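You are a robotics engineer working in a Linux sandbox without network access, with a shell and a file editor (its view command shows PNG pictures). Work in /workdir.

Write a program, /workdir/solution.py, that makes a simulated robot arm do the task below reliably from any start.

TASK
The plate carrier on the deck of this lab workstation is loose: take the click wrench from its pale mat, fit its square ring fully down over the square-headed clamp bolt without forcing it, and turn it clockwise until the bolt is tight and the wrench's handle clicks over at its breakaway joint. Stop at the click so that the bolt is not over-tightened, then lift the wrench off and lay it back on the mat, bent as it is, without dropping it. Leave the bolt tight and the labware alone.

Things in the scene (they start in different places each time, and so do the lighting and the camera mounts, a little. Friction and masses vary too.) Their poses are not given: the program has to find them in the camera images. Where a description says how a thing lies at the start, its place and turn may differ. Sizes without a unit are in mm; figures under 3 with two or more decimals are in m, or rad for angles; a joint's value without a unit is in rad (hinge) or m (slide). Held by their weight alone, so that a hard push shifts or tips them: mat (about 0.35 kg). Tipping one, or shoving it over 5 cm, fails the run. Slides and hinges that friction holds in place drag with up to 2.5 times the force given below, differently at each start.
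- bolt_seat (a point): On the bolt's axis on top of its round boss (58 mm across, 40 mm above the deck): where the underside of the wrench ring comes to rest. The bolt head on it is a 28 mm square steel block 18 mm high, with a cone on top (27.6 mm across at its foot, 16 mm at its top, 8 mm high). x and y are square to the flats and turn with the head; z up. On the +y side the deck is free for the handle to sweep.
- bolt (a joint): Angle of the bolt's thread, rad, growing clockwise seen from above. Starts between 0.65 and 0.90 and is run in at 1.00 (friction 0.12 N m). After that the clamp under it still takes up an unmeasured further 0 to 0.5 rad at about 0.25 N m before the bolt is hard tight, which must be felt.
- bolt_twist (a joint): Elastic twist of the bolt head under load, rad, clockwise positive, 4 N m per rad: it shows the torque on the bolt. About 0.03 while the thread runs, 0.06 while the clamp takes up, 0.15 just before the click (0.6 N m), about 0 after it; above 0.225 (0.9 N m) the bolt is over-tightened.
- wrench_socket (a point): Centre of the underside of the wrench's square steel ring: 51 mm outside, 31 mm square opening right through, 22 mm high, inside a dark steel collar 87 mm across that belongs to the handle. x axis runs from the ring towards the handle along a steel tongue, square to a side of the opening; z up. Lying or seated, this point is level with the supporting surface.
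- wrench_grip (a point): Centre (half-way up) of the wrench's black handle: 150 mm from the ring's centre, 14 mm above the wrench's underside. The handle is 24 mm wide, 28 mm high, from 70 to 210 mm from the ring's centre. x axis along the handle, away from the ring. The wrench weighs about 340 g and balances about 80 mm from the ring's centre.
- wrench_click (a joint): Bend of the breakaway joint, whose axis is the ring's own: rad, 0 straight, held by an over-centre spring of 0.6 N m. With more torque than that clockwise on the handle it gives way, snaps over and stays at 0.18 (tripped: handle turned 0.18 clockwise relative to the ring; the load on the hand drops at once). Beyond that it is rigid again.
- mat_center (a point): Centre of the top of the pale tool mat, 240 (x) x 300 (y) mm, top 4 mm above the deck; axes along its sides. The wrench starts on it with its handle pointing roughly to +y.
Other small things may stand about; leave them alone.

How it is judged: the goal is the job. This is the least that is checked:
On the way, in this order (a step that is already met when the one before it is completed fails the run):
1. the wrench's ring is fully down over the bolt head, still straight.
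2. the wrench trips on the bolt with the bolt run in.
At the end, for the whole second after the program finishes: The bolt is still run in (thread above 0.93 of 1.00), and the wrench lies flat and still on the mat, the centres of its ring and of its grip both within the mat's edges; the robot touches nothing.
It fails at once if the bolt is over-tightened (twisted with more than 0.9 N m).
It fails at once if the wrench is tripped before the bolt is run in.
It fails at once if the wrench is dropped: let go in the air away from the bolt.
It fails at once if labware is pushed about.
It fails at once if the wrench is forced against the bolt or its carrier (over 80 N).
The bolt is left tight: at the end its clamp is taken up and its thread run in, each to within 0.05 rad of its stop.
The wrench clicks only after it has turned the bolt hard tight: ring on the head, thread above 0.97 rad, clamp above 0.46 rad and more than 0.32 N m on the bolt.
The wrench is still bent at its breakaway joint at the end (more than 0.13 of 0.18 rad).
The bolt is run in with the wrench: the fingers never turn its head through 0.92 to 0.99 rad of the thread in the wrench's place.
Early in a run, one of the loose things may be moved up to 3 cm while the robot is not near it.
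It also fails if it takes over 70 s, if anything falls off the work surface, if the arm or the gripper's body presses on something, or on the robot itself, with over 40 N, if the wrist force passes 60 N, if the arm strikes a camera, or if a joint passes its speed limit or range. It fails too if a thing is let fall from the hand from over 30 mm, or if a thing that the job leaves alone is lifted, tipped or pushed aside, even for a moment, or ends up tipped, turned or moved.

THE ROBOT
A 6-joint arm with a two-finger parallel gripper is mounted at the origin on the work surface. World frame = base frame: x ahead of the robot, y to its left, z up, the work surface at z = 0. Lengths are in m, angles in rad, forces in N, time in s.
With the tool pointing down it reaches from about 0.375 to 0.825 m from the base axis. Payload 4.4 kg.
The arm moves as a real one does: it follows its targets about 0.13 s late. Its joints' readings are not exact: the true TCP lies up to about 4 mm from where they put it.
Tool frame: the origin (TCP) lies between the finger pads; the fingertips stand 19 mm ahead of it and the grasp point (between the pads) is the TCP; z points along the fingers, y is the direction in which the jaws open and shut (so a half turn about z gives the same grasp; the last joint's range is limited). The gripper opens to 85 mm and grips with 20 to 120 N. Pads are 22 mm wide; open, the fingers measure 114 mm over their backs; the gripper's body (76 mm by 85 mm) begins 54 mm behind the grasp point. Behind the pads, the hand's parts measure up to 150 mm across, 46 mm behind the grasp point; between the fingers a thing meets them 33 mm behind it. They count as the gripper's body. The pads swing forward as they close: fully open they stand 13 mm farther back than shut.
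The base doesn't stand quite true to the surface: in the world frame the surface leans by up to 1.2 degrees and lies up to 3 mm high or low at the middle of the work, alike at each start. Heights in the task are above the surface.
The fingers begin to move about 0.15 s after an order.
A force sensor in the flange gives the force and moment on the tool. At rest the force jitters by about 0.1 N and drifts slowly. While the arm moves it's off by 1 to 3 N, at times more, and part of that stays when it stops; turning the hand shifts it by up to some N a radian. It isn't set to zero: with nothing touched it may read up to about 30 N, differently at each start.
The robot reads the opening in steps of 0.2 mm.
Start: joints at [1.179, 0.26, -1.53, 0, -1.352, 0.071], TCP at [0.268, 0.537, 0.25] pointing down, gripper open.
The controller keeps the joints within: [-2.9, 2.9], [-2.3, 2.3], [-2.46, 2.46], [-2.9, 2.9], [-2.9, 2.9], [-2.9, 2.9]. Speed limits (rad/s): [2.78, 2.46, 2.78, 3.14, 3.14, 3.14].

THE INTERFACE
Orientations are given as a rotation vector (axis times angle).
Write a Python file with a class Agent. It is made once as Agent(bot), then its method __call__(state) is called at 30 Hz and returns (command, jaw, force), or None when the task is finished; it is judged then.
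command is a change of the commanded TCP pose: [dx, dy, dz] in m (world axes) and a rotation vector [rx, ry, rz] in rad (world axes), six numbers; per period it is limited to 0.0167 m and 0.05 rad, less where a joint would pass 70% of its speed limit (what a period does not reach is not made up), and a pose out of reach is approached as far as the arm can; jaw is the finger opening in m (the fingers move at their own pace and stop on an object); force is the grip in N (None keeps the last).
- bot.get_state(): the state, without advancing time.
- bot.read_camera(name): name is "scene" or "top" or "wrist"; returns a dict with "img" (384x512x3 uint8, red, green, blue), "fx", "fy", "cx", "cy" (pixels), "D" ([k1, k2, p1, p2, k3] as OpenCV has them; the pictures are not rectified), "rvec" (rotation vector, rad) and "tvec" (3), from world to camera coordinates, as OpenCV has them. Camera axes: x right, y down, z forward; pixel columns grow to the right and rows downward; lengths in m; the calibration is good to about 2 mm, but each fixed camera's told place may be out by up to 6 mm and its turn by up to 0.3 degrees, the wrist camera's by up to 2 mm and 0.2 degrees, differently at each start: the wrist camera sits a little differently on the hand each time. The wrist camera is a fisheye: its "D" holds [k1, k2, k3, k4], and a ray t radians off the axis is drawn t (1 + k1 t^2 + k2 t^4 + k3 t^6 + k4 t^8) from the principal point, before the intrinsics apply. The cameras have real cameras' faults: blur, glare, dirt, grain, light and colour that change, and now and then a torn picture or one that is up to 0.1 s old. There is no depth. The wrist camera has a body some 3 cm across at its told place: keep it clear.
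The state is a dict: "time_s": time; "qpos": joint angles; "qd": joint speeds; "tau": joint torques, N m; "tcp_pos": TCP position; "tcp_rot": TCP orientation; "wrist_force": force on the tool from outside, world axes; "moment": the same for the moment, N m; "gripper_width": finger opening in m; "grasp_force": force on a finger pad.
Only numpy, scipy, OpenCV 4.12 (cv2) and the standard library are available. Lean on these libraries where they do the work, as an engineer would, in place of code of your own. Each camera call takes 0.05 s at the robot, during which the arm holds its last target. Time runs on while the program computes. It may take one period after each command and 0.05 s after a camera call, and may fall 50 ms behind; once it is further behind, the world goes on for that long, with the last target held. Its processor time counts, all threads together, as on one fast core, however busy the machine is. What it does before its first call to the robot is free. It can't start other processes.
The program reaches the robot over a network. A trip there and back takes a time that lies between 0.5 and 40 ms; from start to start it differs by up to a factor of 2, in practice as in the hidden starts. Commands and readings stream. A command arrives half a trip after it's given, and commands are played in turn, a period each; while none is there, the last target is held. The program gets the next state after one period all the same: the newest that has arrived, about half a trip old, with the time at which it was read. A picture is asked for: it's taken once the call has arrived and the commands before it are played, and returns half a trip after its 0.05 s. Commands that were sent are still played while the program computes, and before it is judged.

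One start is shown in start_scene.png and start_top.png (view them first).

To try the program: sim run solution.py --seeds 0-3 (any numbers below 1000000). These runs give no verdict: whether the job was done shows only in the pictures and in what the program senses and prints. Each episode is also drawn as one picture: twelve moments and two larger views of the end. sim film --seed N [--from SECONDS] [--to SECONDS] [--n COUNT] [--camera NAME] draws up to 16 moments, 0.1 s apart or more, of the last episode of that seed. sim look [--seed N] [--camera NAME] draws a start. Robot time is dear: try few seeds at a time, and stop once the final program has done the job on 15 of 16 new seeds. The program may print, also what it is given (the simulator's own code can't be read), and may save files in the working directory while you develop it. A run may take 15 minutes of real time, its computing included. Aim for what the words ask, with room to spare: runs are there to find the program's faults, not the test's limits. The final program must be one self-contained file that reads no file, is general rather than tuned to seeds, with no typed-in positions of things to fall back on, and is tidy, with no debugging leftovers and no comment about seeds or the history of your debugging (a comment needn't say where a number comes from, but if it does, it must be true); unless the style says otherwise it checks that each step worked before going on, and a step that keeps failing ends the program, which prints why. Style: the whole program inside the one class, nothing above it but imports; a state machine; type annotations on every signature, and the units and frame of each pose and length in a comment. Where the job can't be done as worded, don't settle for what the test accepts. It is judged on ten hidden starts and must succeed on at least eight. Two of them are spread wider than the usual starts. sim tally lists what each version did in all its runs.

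View /workdir/start_scene.png

View /workdir/start_top.png

```bash
cd /workdir; ls -la; sim --help; nproc; python3 -V
```

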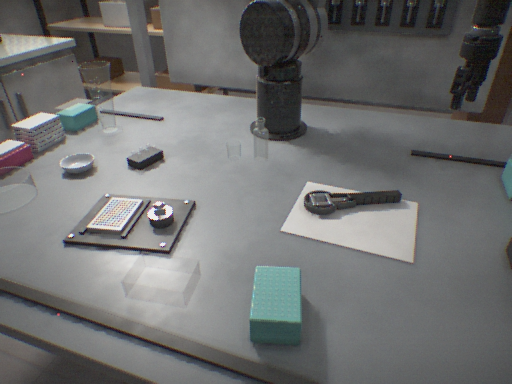

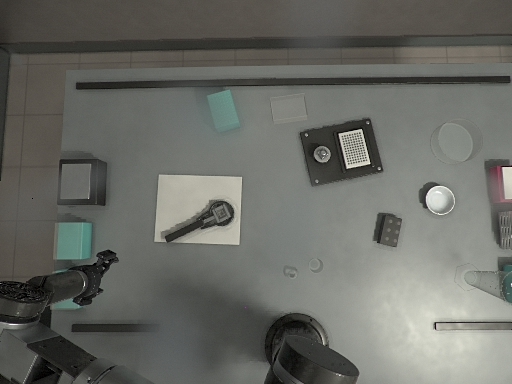

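```text
total 524
drwxr-xr-x  3 agent agent   4096 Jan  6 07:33 .
drwxr-xr-x 23 root  root    4096 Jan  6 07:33 ..
drwxr-xr-x  2 agent agent   4096 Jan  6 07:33 pics
-rw-r--r--  1 agent agent 283629 Jan  1  1970 start_scene.png
-rw-r--r--  1 agent agent 234247 Jan  1  1970 start_top.png
usage: sim [-h] {run,look,film,tally} ...

positional arguments:
  {run,look,film,tally}

options:
  -h, --help            show this help message and exit
4
Python 3.13.15
```

```bash
cd /workdir; for c in run look film tally; do sim $c --help; done; ls pics; python3 -c "
import cv2
for n in ['scene','top']:
    i=cv2.imread(f'start_{n}.png'); print(i.shape); cv2.imwrite(f'/tmp/{n}.png',cv2.resize(i,None,fx=3,fy=3,interpolation=cv2.INTER_CUBIC))"; pip list 2>/dev/null
```

View /tmp/top.png

View /tmp/scene.png

```text
usage: sim run [-h] [--seeds SEEDS] [--film] program

positional arguments:
  program

options:
  -h, --help     show this help message and exit
  --seeds SEEDS
  --film
usage: sim look [-h] [--seed SEED] [--camera CAMERA]

options:
  -h, --help       show this help message and exit
  --seed SEED
  --camera CAMERA
usage: sim film [-h] [--seed SEED] [--from START] [--to STOP] [--n N]
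                [--camera CAMERA]

options:
  -h, --help       show this help message and exit
  --seed SEED
  --from START
  --to STOP
  --n N
  --camera CAMERA
usage: sim tally [-h] [program]

positional arguments:
  program

options:
  -h, --help  show this help message and exit
(384, 512, 3)
(384, 512, 3)
```

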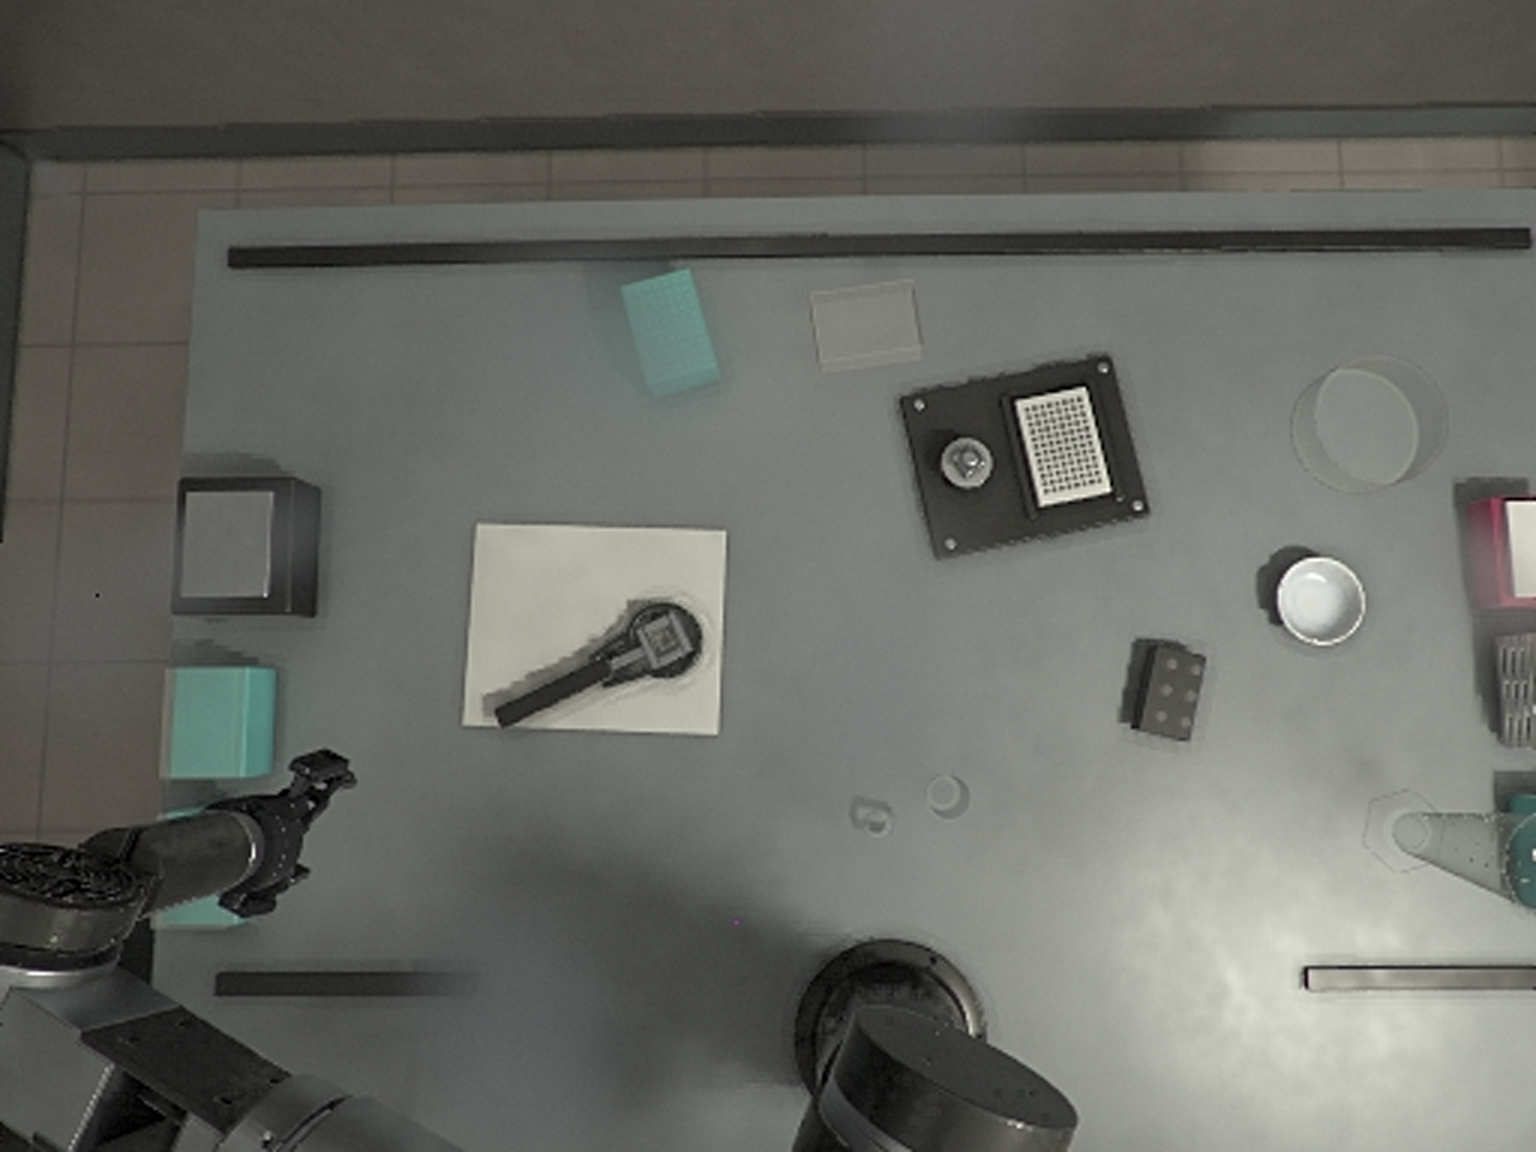

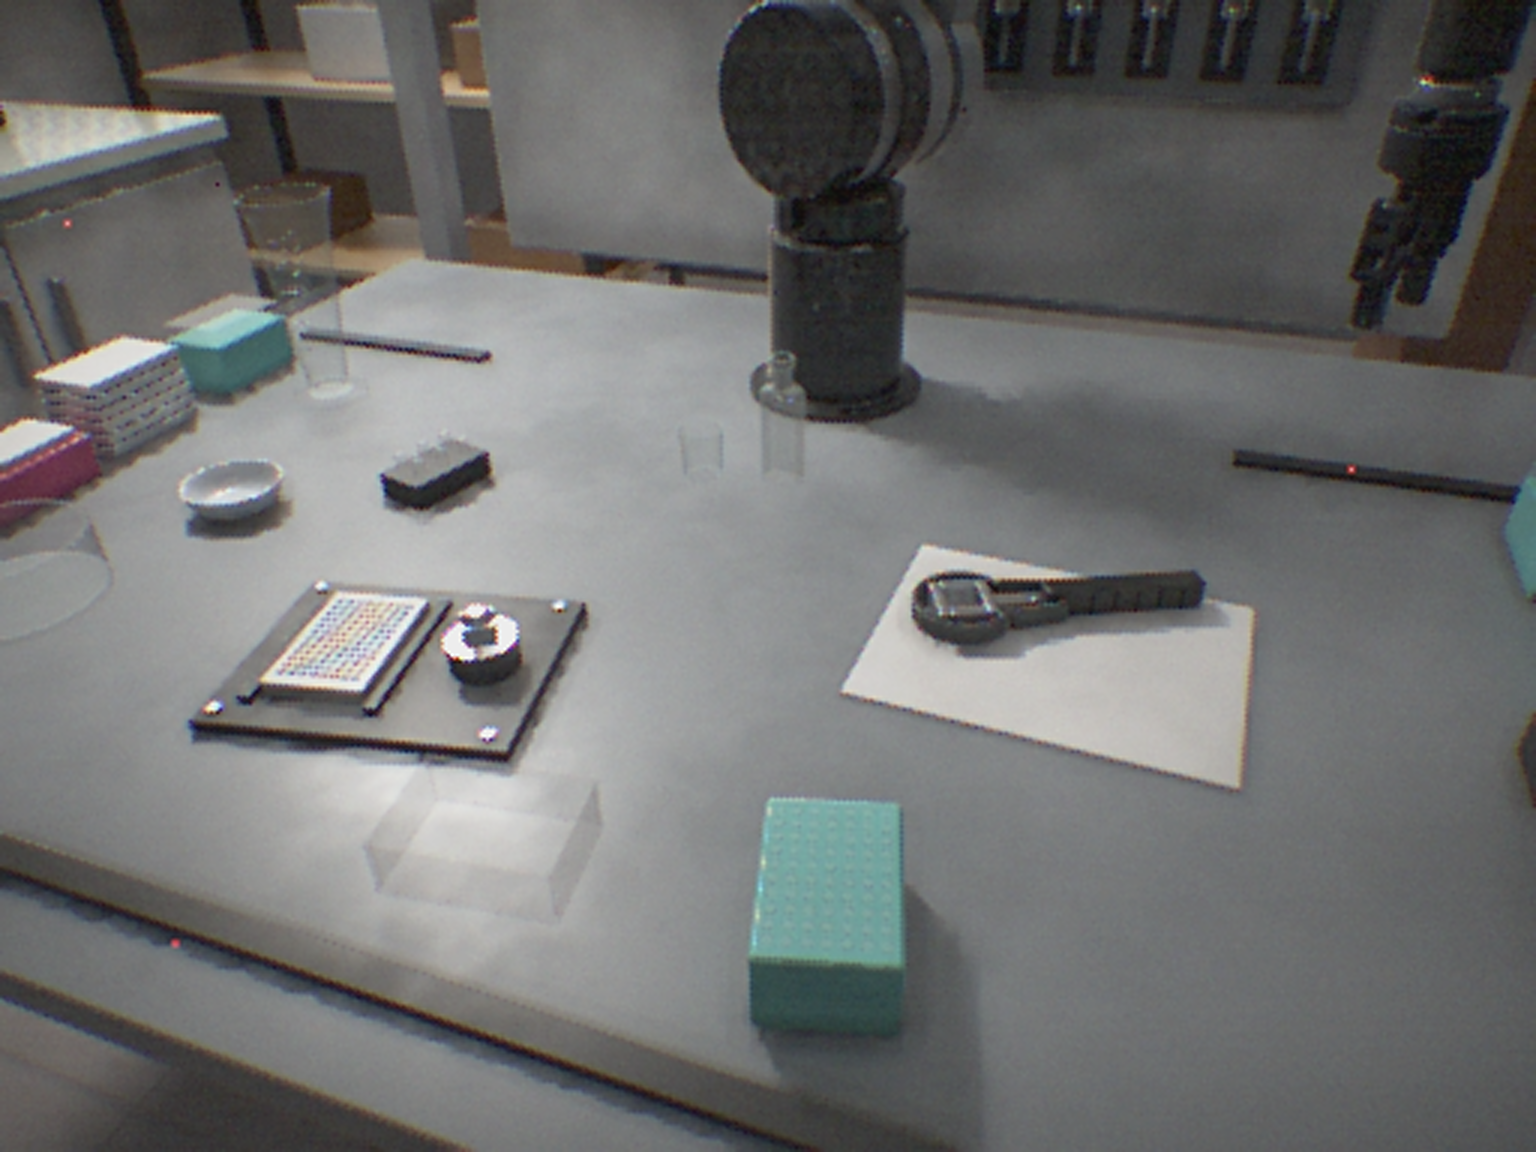

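```bash
cd /workdir; mkdir -p data; cat > probe0.py <<'E'
import pickle, numpy as np, time
class Agent:
    def __init__(s,bot):
        s.bot=bot
    def __call__(s,st):
        d={n:s.bot.read_camera(n) for n in ['top','scene','wrist']}
        d['st']=st
        print(st)
        for n in ['top','scene','wrist']: print(n,{k:v for k,v in d[n].items() if k!='img'})
        pickle.dump(d,open(f'data/p0_{time.time():.3f}.pkl','wb'))
        return None
E
time sim run probe0.py --seeds 0; time sim look --seed 1 --camera top; ls pics data
```

```text
seed 0: ran (1.49 s)
  peaks (forces smoothed over 0.04 s; joint_speed as a share of its limit): {'wrist_N': 0.03, 'joint_speed': 0.0}
  printed:
    {'time_s': 0.0, 'qpos': array([ 1.17918004e+00,  2.60502590e-01, -1.53041642e+00,  8.18802698e-05,
           -1.35169927e+00,  7.12581027e-02]), 'qd': array([ 0.00097031, -0.00063048, -0.0023286 , -0.00098419, -0.00236376,
           -0.00012504]), 'tau': array([ 3.82196680e-01, -5.70005298e+01,  4.66000934e+01, -1.29692566e+00,
           -1.46874062e-02,  4.83235426e-03]), 'tcp_pos': array([0.26776093, 0.53661653, 0.24973934]), 'tcp_rot': array([ 2.67123609e+00,  1.65249396e+00, -1.37957052e-03]), 'wrist_force': array([  5.37232307,  10.29204312, -17.23703072]), 'moment': array([ 0.23565631, -0.30650986, -0.10899742]), 'grasp_force': 0.0, 'gripper_width': 0.08534}
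    top {'fx': 345.12, 'fy': 344.74666666666667, 'cx': 263.21733333333333, 'cy': 191.98, 'D': array([-5.457e-02,  6.415e-02,  2.800e-04, -1.000e-05, -2.073e-02]), 'rvec': array([ 2.14645598, -2.16272466,  0.13328798]), 'tvec': array([0.08254808, 0.53933004, 1.13291893])}
    scene {'fx': 366.2026666666667, 'fy': 366.2026666666667, 'cx': 255.5, 'cy': 191.5, 'D': array([-0.,  0.,  0.,  0.,  0.]), 'rvec': array([ 1.32181924,  1.99117973, -1.04472162]), 'tvec': array([ 0.11350993, -0.24730095,  1.39442594])}
    wrist {'fx': 173.67466666666667, 'fy': 154.57066666666665, 'cx': 256.1453333333333, 'cy': 194.23066666666668, 'D': array([-0.01477, -0.03108,  0.00975, -0.00104]), 'rvec': array([-2.79100928,  0.65830746,  0.09341593]), 'tvec': array([0.0115097 , 0.54047867, 0.54472611])}
1 run
picture: /workdir/pics/look_1.png
data:
p0_1799220859.728.pkl

pics:
look_1.png

real	0m3.744s
user	0m0.025s
sys	0m0.004s

real	0m2.489s
user	0m0.028s
sys	0m0.000s
```

```bash
cd /workdir; for s in 1 2 3 4 5 6 7 8 9 10 11 12; do sim look --seed $s --camera top >/dev/null; done; python3 -c "
import cv2,numpy as np,pickle,glob
I=[cv2.imread(f'pics/look_{s}.png') for s in range(1,13)]; print(I[0].shape)
I=[cv2.resize(i,(512,384),interpolation=cv2.INTER_AREA) for i in I]
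cv2.imwrite('/tmp/m.png',np.vstack([np.hstack(I[i:i+3]) for i in range(0,12,3)]))
d=pickle.load(open(glob.glob('data/p0*')[0],'rb'))
cv2.imwrite('/tmp/w.png',cv2.resize(d['wrist']['img'][:,:,::-1],None,fx=2,fy=2))
from scipy.spatial.transform import Rotation as R
for n in ['top','scene','wrist']:
    c=d[n];Rm=R.from_rotvec(c['rvec']).as_matrix();p=-Rm.T@c['tvec'];print(n,p,Rm.T.round(3))
T=R.from_rotvec(d['st']['tcp_rot']).as_matrix();print(T.round(3));print(T.T@(p-d['st']['tcp_pos']),(T.T@Rm.T).round(3))
"
```

View /tmp/m.png

View /tmp/w.png

```text
(384, 512, 3)
top [0.39257662 0.07551784 1.19221518] [[-0.007 -0.992  0.126]
 [-1.     0.008  0.003]
 [-0.003 -0.126 -0.992]]
scene [1.23909305 0.38473313 0.57887372] [[-0.383  0.516 -0.766]
 [ 0.924  0.223 -0.311]
 [ 0.01  -0.827 -0.563]]
wrist [0.28929204 0.60444092 0.3740822 ] [[ 0.895 -0.429 -0.124]
 [-0.447 -0.86  -0.247]
 [-0.     0.276 -0.961]]
[[ 0.446  0.895 -0.   ]
 [ 0.895 -0.446 -0.001]
 [-0.001 -0.    -1.   ]]
[ 0.07017448 -0.0110147  -0.12441504] [[-0.001 -0.961 -0.275]
 [ 1.    -0.    -0.001]
 [ 0.    -0.275  0.961]]
```

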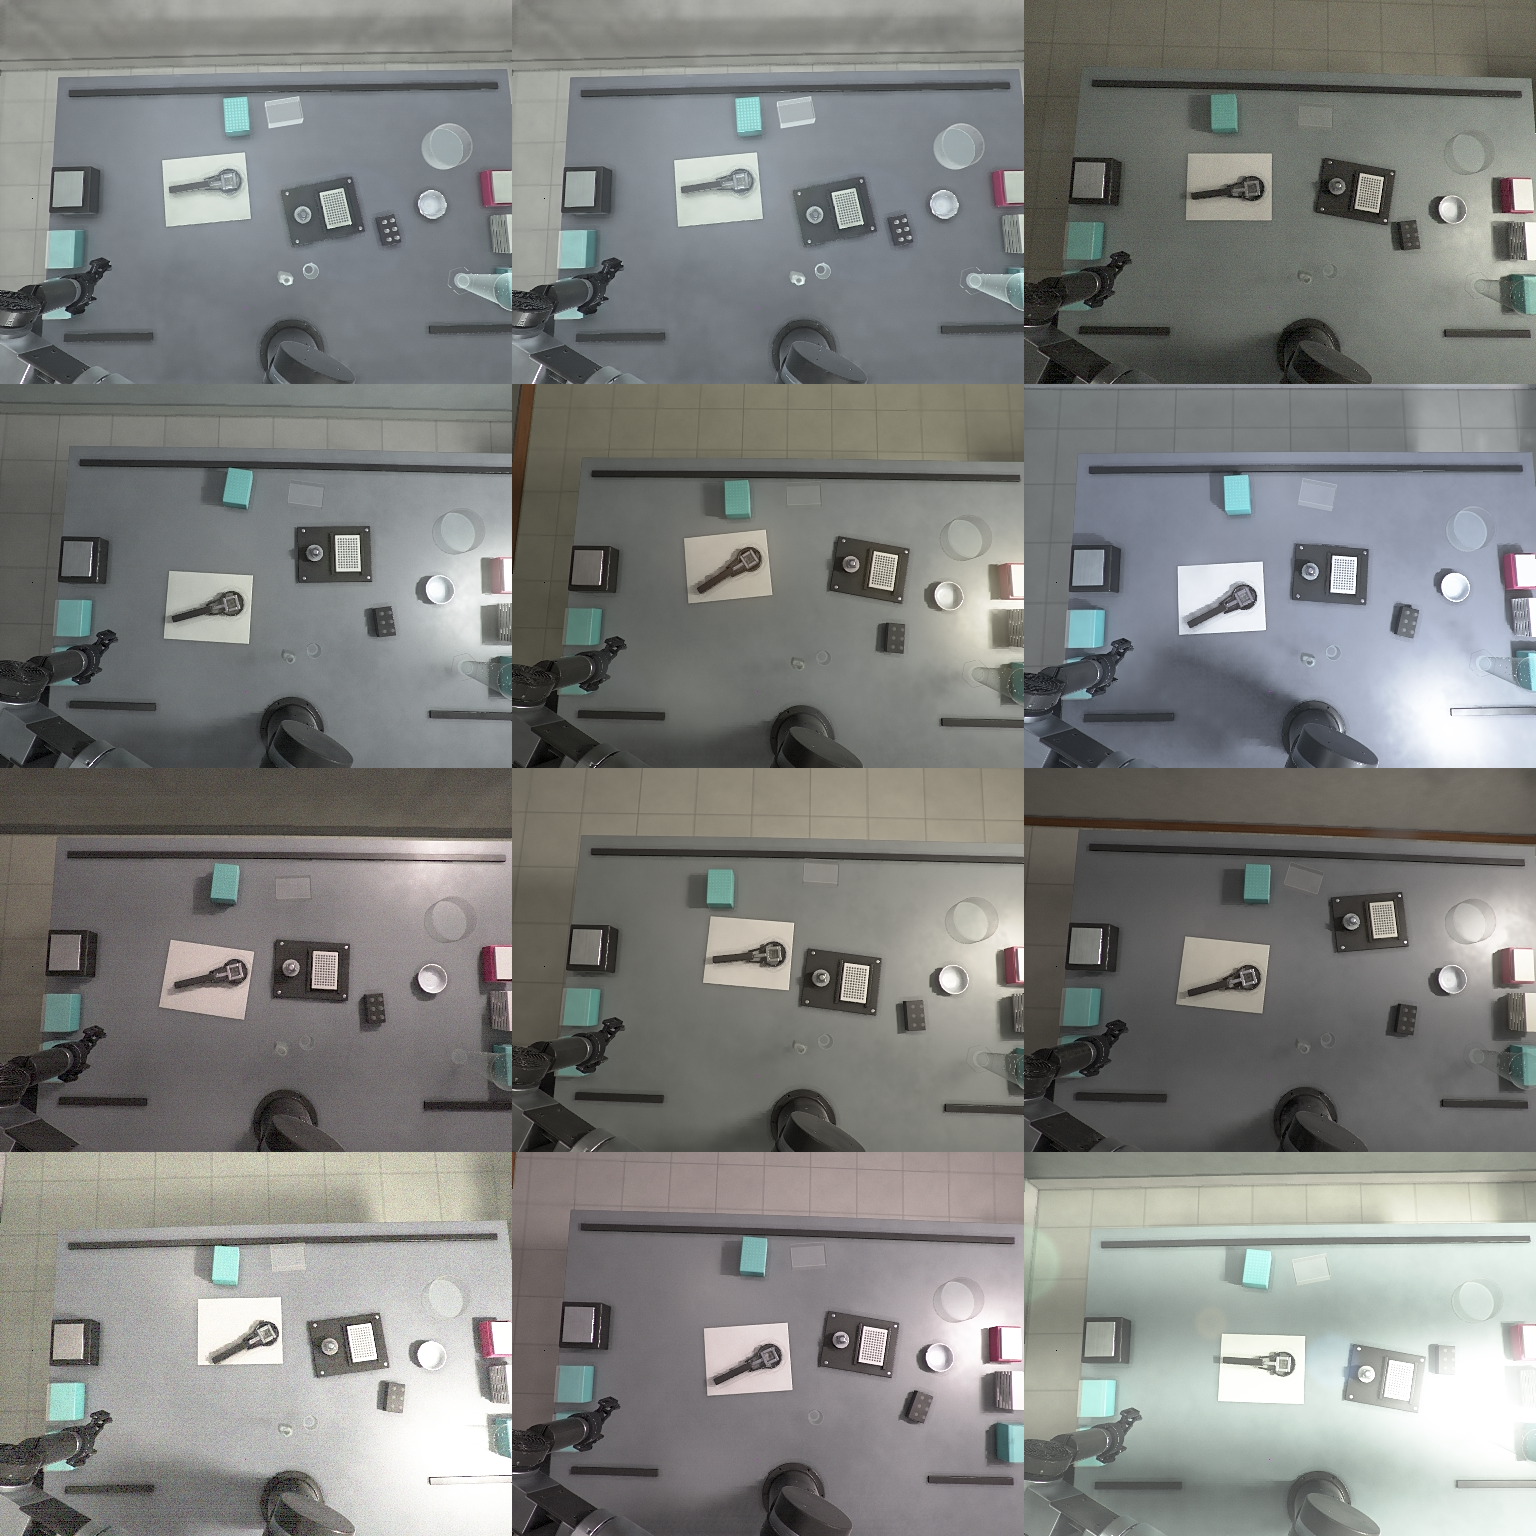

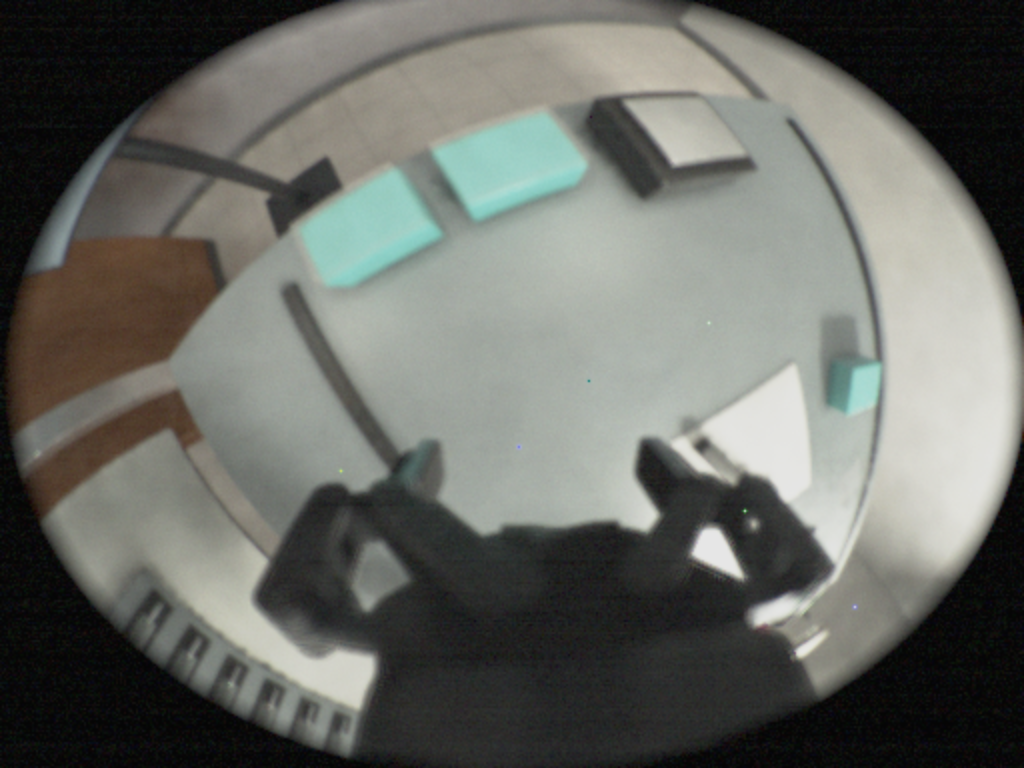

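```bash
cd /workdir; cat > util.py <<'E'
import numpy as np, cv2, pickle, glob
from scipy.spatial.transform import Rotation as R
def project(c,P):
    Rm=R.from_rotvec(c['rvec']).as_matrix(); q=P@Rm.T+c['tvec']; D=c['D']
    if len(D)==4:
        r=np.hypot(q[...,0],q[...,1])+1e-12; t=np.arctan2(r,q[...,2]); t2=t*t
        s=t*(1+t2*(D[0]+t2*(D[1]+t2*(D[2]+t2*D[3]))))/r; x=q[...,0]*s;y=q[...,1]*s
    else:
        x=q[...,0]/q[...,2];y=q[...,1]/q[...,2];r2=x*x+y*y;k=1+r2*(D[0]+r2*(D[1]+r2*D[4]))
        x,y=x*k+2*D[2]*x*y+D[3]*(r2+2*x*x),y*k+D[2]*(r2+2*y*y)+2*D[3]*x*y
    return np.stack([c['fx']*x+c['cx'],c['fy']*y+c['cy']],-1)
def ortho(c,cx,cy,z,half,res,yaw=0):
    n=int(half/res); a=np.arange(-n,n+1)*res; U,V=np.meshgrid(a,-a)
    X=cx+U*np.cos(yaw)-V*np.sin(yaw);Y=cy+U*np.sin(yaw)+V*np.cos(yaw)
    uv=project(c,np.stack([X,Y,np.full_like(X,z)],-1)).astype(np.float32)
    return cv2.remap(c['img'],uv[...,0],uv[...,1],cv2.INTER_CUBIC)[:,:,::-1].copy()
E
python3 -c "
from util import *
d=pickle.load(open(glob.glob('data/p0*')[0],'rb'))
cv2.imwrite('/tmp/o.png',np.hstack([ortho(d['top'],0.62,-0.19,0.01,0.2,0.0005),ortho(d['top'],0.45,0.25,0.02,0.2,0.0005)]))
"
```

View /tmp/o.png

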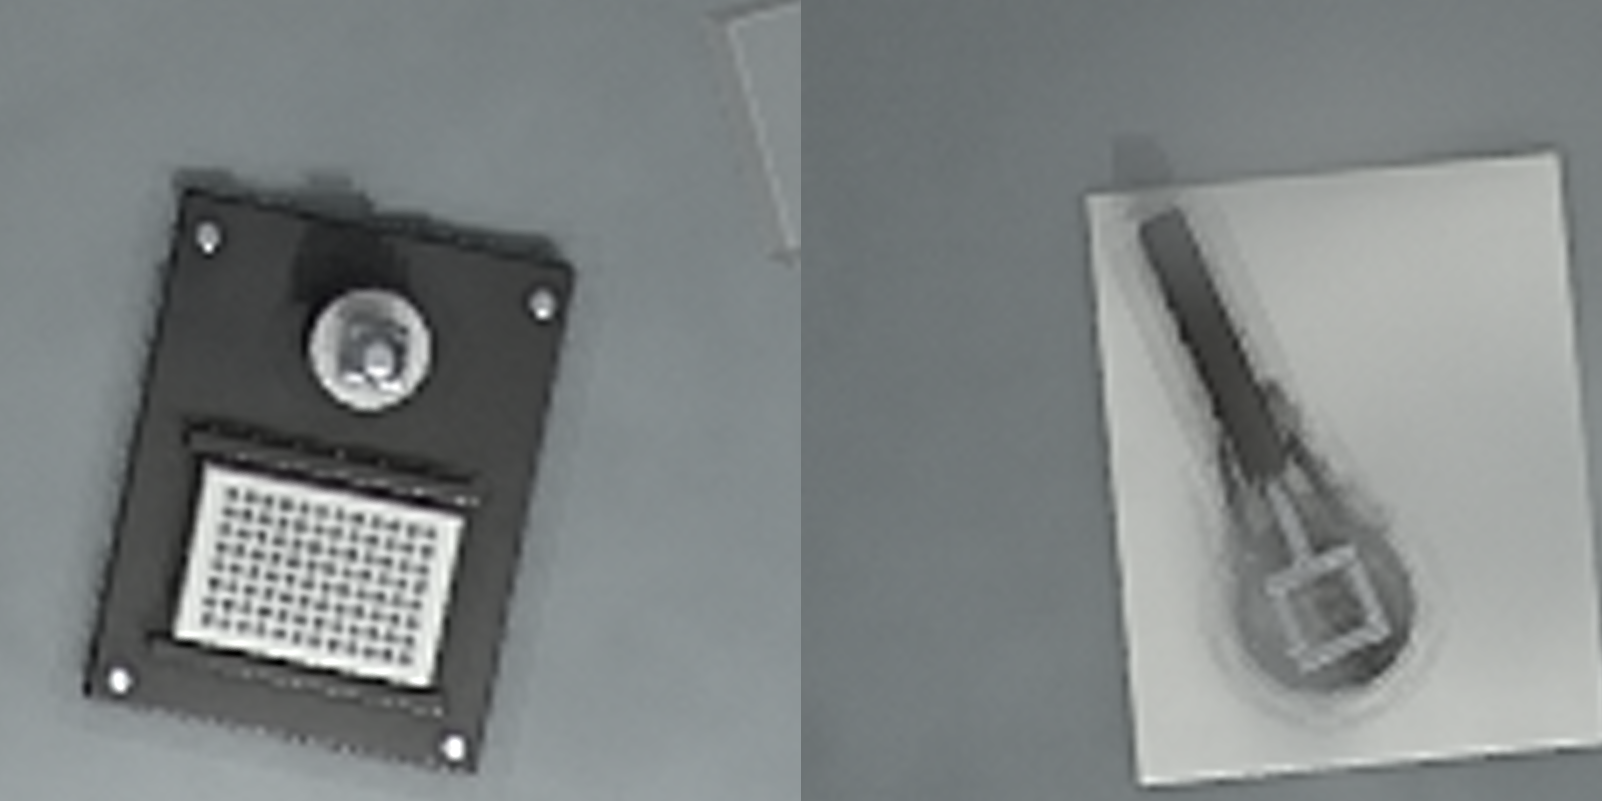

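```bash
cd /workdir; for s in $(seq 13 36); do sim look --seed $s --camera top >/dev/null; done; cat > coarse.py <<'E'
from util import *
def box(X,Y,x0,x1,y0,y1): return (X>x0)&(X<x1)&(Y>y0)&(Y<y1)
def wrench_t(X,Y):
    r=np.hypot(X,Y); body=(r<.0435)|box(X,Y,0,.21,-.012,.012)|box(X,Y,0,.085,-.02,.02)
    near=(r<.065)|box(X,Y,0,.21,-.04,.04)
    return 1.-body,near
def carrier_t(X,Y):
    r=np.hypot(X,Y); t=np.full(X.shape,.5); t[box(X,Y,-.2,.055,-.099,.099)]=0
    t[box(X,Y,-.161,-.075,-.064,.064)]=.9; t[r<.029]=.7
    return t,box(X,Y,-.215,.07,-.114,.114)
def search(c,z,tf,yaws,res=.004):
    g=cv2.cvtColor(ortho(c,.55,.05,z,.7,res)[::-1].copy(),cv2.COLOR_BGR2GRAY).astype(np.float32); g=np.log(g+20)
    g=g[:,60:-60]
    n=62; a=np.arange(-n,n+1)*res;U,V=np.meshgrid(a,a); out=[]
    g=cv2.copyMakeBorder(g,n,n,n,n,cv2.BORDER_REPLICATE)
    for y in yaws:
        t,m=tf(U*np.cos(y)+V*np.sin(y),-U*np.sin(y)+V*np.cos(y))
        s=cv2.matchTemplate(g,cv2.GaussianBlur(t.astype(np.float32),(0,0),.8),cv2.TM_CCOEFF_NORMED,mask=m.astype(np.float32))
        s=np.nan_to_num(s,posinf=0,neginf=0)
        _,v,_,l=cv2.minMaxLoc(s); h=int(.7/res)
        out.append((v,.55+(l[0]+60-h)*res,.05+(l[1]-h)*res,y))
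    return max(out)
if __name__=='__main__':
    import time
    d=pickle.load(open(glob.glob('data/p0*')[0],'rb'));T=[]
    for k in range(2,38):
        c=dict(d['top']);c['img']=cv2.imread(f'pics/look_{k}.png')[:,:,::-1].copy();t=time.time()
        w=search(c,.02,wrench_t,np.radians(np.arange(40,150,4)));b=search(c,.03,carrier_t,np.radians(np.arange(54,130,4)))
        print(k,np.round(w,3),np.round(b,3),round(time.time()-t,2))
        im=c['img'][:,:,::-1].copy()
        for o in (w,b):
            p=project(c,np.array([[o[1],o[2],.02],[o[1]+.2*np.cos(o[3]),o[2]+.2*np.sin(o[3]),.02]])).astype(int)
            cv2.line(im,tuple(p[0]),tuple(p[1]),(0,0,255),1);cv2.circle(im,tuple(p[0]),3,(0,255,0),1)
        T.append(im[80:290,130:430])
    cv2.imwrite('/tmp/m.png',np.vstack([np.hstack(T[i:i+6]) for i in range(0,36,6)]))
E
python3 coarse.py
```

View /tmp/m.png

```text
2 [0.715 0.586 0.198 1.745] [ 0.839  0.462 -0.05   1.78 ] 0.62
3 [0.75  0.554 0.202 1.676] [ 0.759  0.562 -0.082  1.361] 0.61
4 [0.775 0.45  0.19  1.815] [ 0.817  0.618 -0.094  1.571] 0.62
5 [0.711 0.602 0.174 2.164] [ 0.767  0.578 -0.174  1.361] 0.63
6 [0.754 0.47  0.23  2.025] [0.868 0.554 0.006 1.501] 0.62
7 [0.66  0.502 0.178 1.815] [ 0.802  0.514 -0.01   1.501] 0.61
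8 [0.739 0.566 0.086 1.676] [ 0.811  0.478 -0.07   1.431] 0.61
9 [0.713 0.482 0.214 1.815] [ 0.744  0.67  -0.134  1.641] 0.6
10 [0.667 0.578 0.07  2.025] [ 0.774  0.526 -0.138  1.71 ] 0.6
11 [0.799 0.502 0.102 2.025] [ 0.733  0.558 -0.138  1.361] 0.6
12 [0.696 0.474 0.098 1.466] [ 0.634  0.438 -0.178  1.361] 0.6
13 [0.744 0.414 0.098 1.536] [ 0.856  0.578 -0.07   1.431] 0.59
14 [0.746 0.522 0.066 1.885] [ 0.794  0.562 -0.17   1.431] 0.6
15 [0.766 0.622 0.234 1.745] [ 0.786  0.49  -0.066  1.71 ] 0.6
16 [0.709 0.494 0.126 1.536] [ 0.821  0.534 -0.154  1.361] 0.6
17 [0.742 0.534 0.154 1.955] [ 0.809  0.514 -0.194  1.501] 0.6
18 [0.713 0.474 0.194 1.885] [ 0.66   0.598 -0.202  1.501] 0.57
19 [0.715 0.118 0.486 1.536] [ 0.839  0.678 -0.054  1.361] 0.57
20 [0.755 0.598 0.182 2.025] [ 0.742  0.546 -0.134  1.361] 0.59
21 [0.737 0.578 0.234 1.536] [ 0.696  0.634 -0.162  1.571] 0.59
22 [0.723 0.502 0.194 1.885] [ 0.765  0.502 -0.038  1.431] 0.58
23 [0.648 0.598 0.194 1.606] [ 0.785  0.466 -0.222  1.641] 0.6
24 [0.712 0.446 0.09  1.606] [ 0.782  0.654 -0.098  1.361] 0.62
25 [0.74  0.45  0.234 1.955] [ 0.633  0.486 -0.206  1.501] 0.6
26 [0.733 0.65  0.046 1.606] [ 0.796  0.51  -0.13   1.571] 0.59
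27 [0.775 0.542 0.266 1.536] [ 0.771  0.498 -0.094  1.641] 0.59
28 [0.719 0.394 0.246 1.606] [ 0.748  0.498 -0.134  1.501] 0.58
29 [0.745 0.51  0.082 1.955] [ 0.75   0.618 -0.166  1.361] 0.59
30 [0.717 0.538 0.262 1.955] [ 0.745  0.53  -0.23   1.501] 0.58
31 [0.723 0.446 0.122 1.676] [ 0.836  0.59  -0.15   1.641] 0.59
32 [0.712 0.418 0.202 1.676] [ 0.756  0.63  -0.078  1.571] 0.58
33 [0.696 0.586 0.202 1.676] [ 0.69   0.558 -0.138  1.501] 0.58
34 [0.714 0.51  0.194 1.326] [ 0.778  0.67  -0.05   1.431] 0.58
35 [0.715 0.518 0.158 2.094] [ 0.767  0.458 -0.062  1.641] 0.59
36 [0.753 0.426 0.234 1.536] [ 0.756  0.554 -0.206  1.78 ] 0.62
37 [0.729 0.434 0.278 1.536] [ 0.791  0.658 -0.13   1.501] 0.63
```

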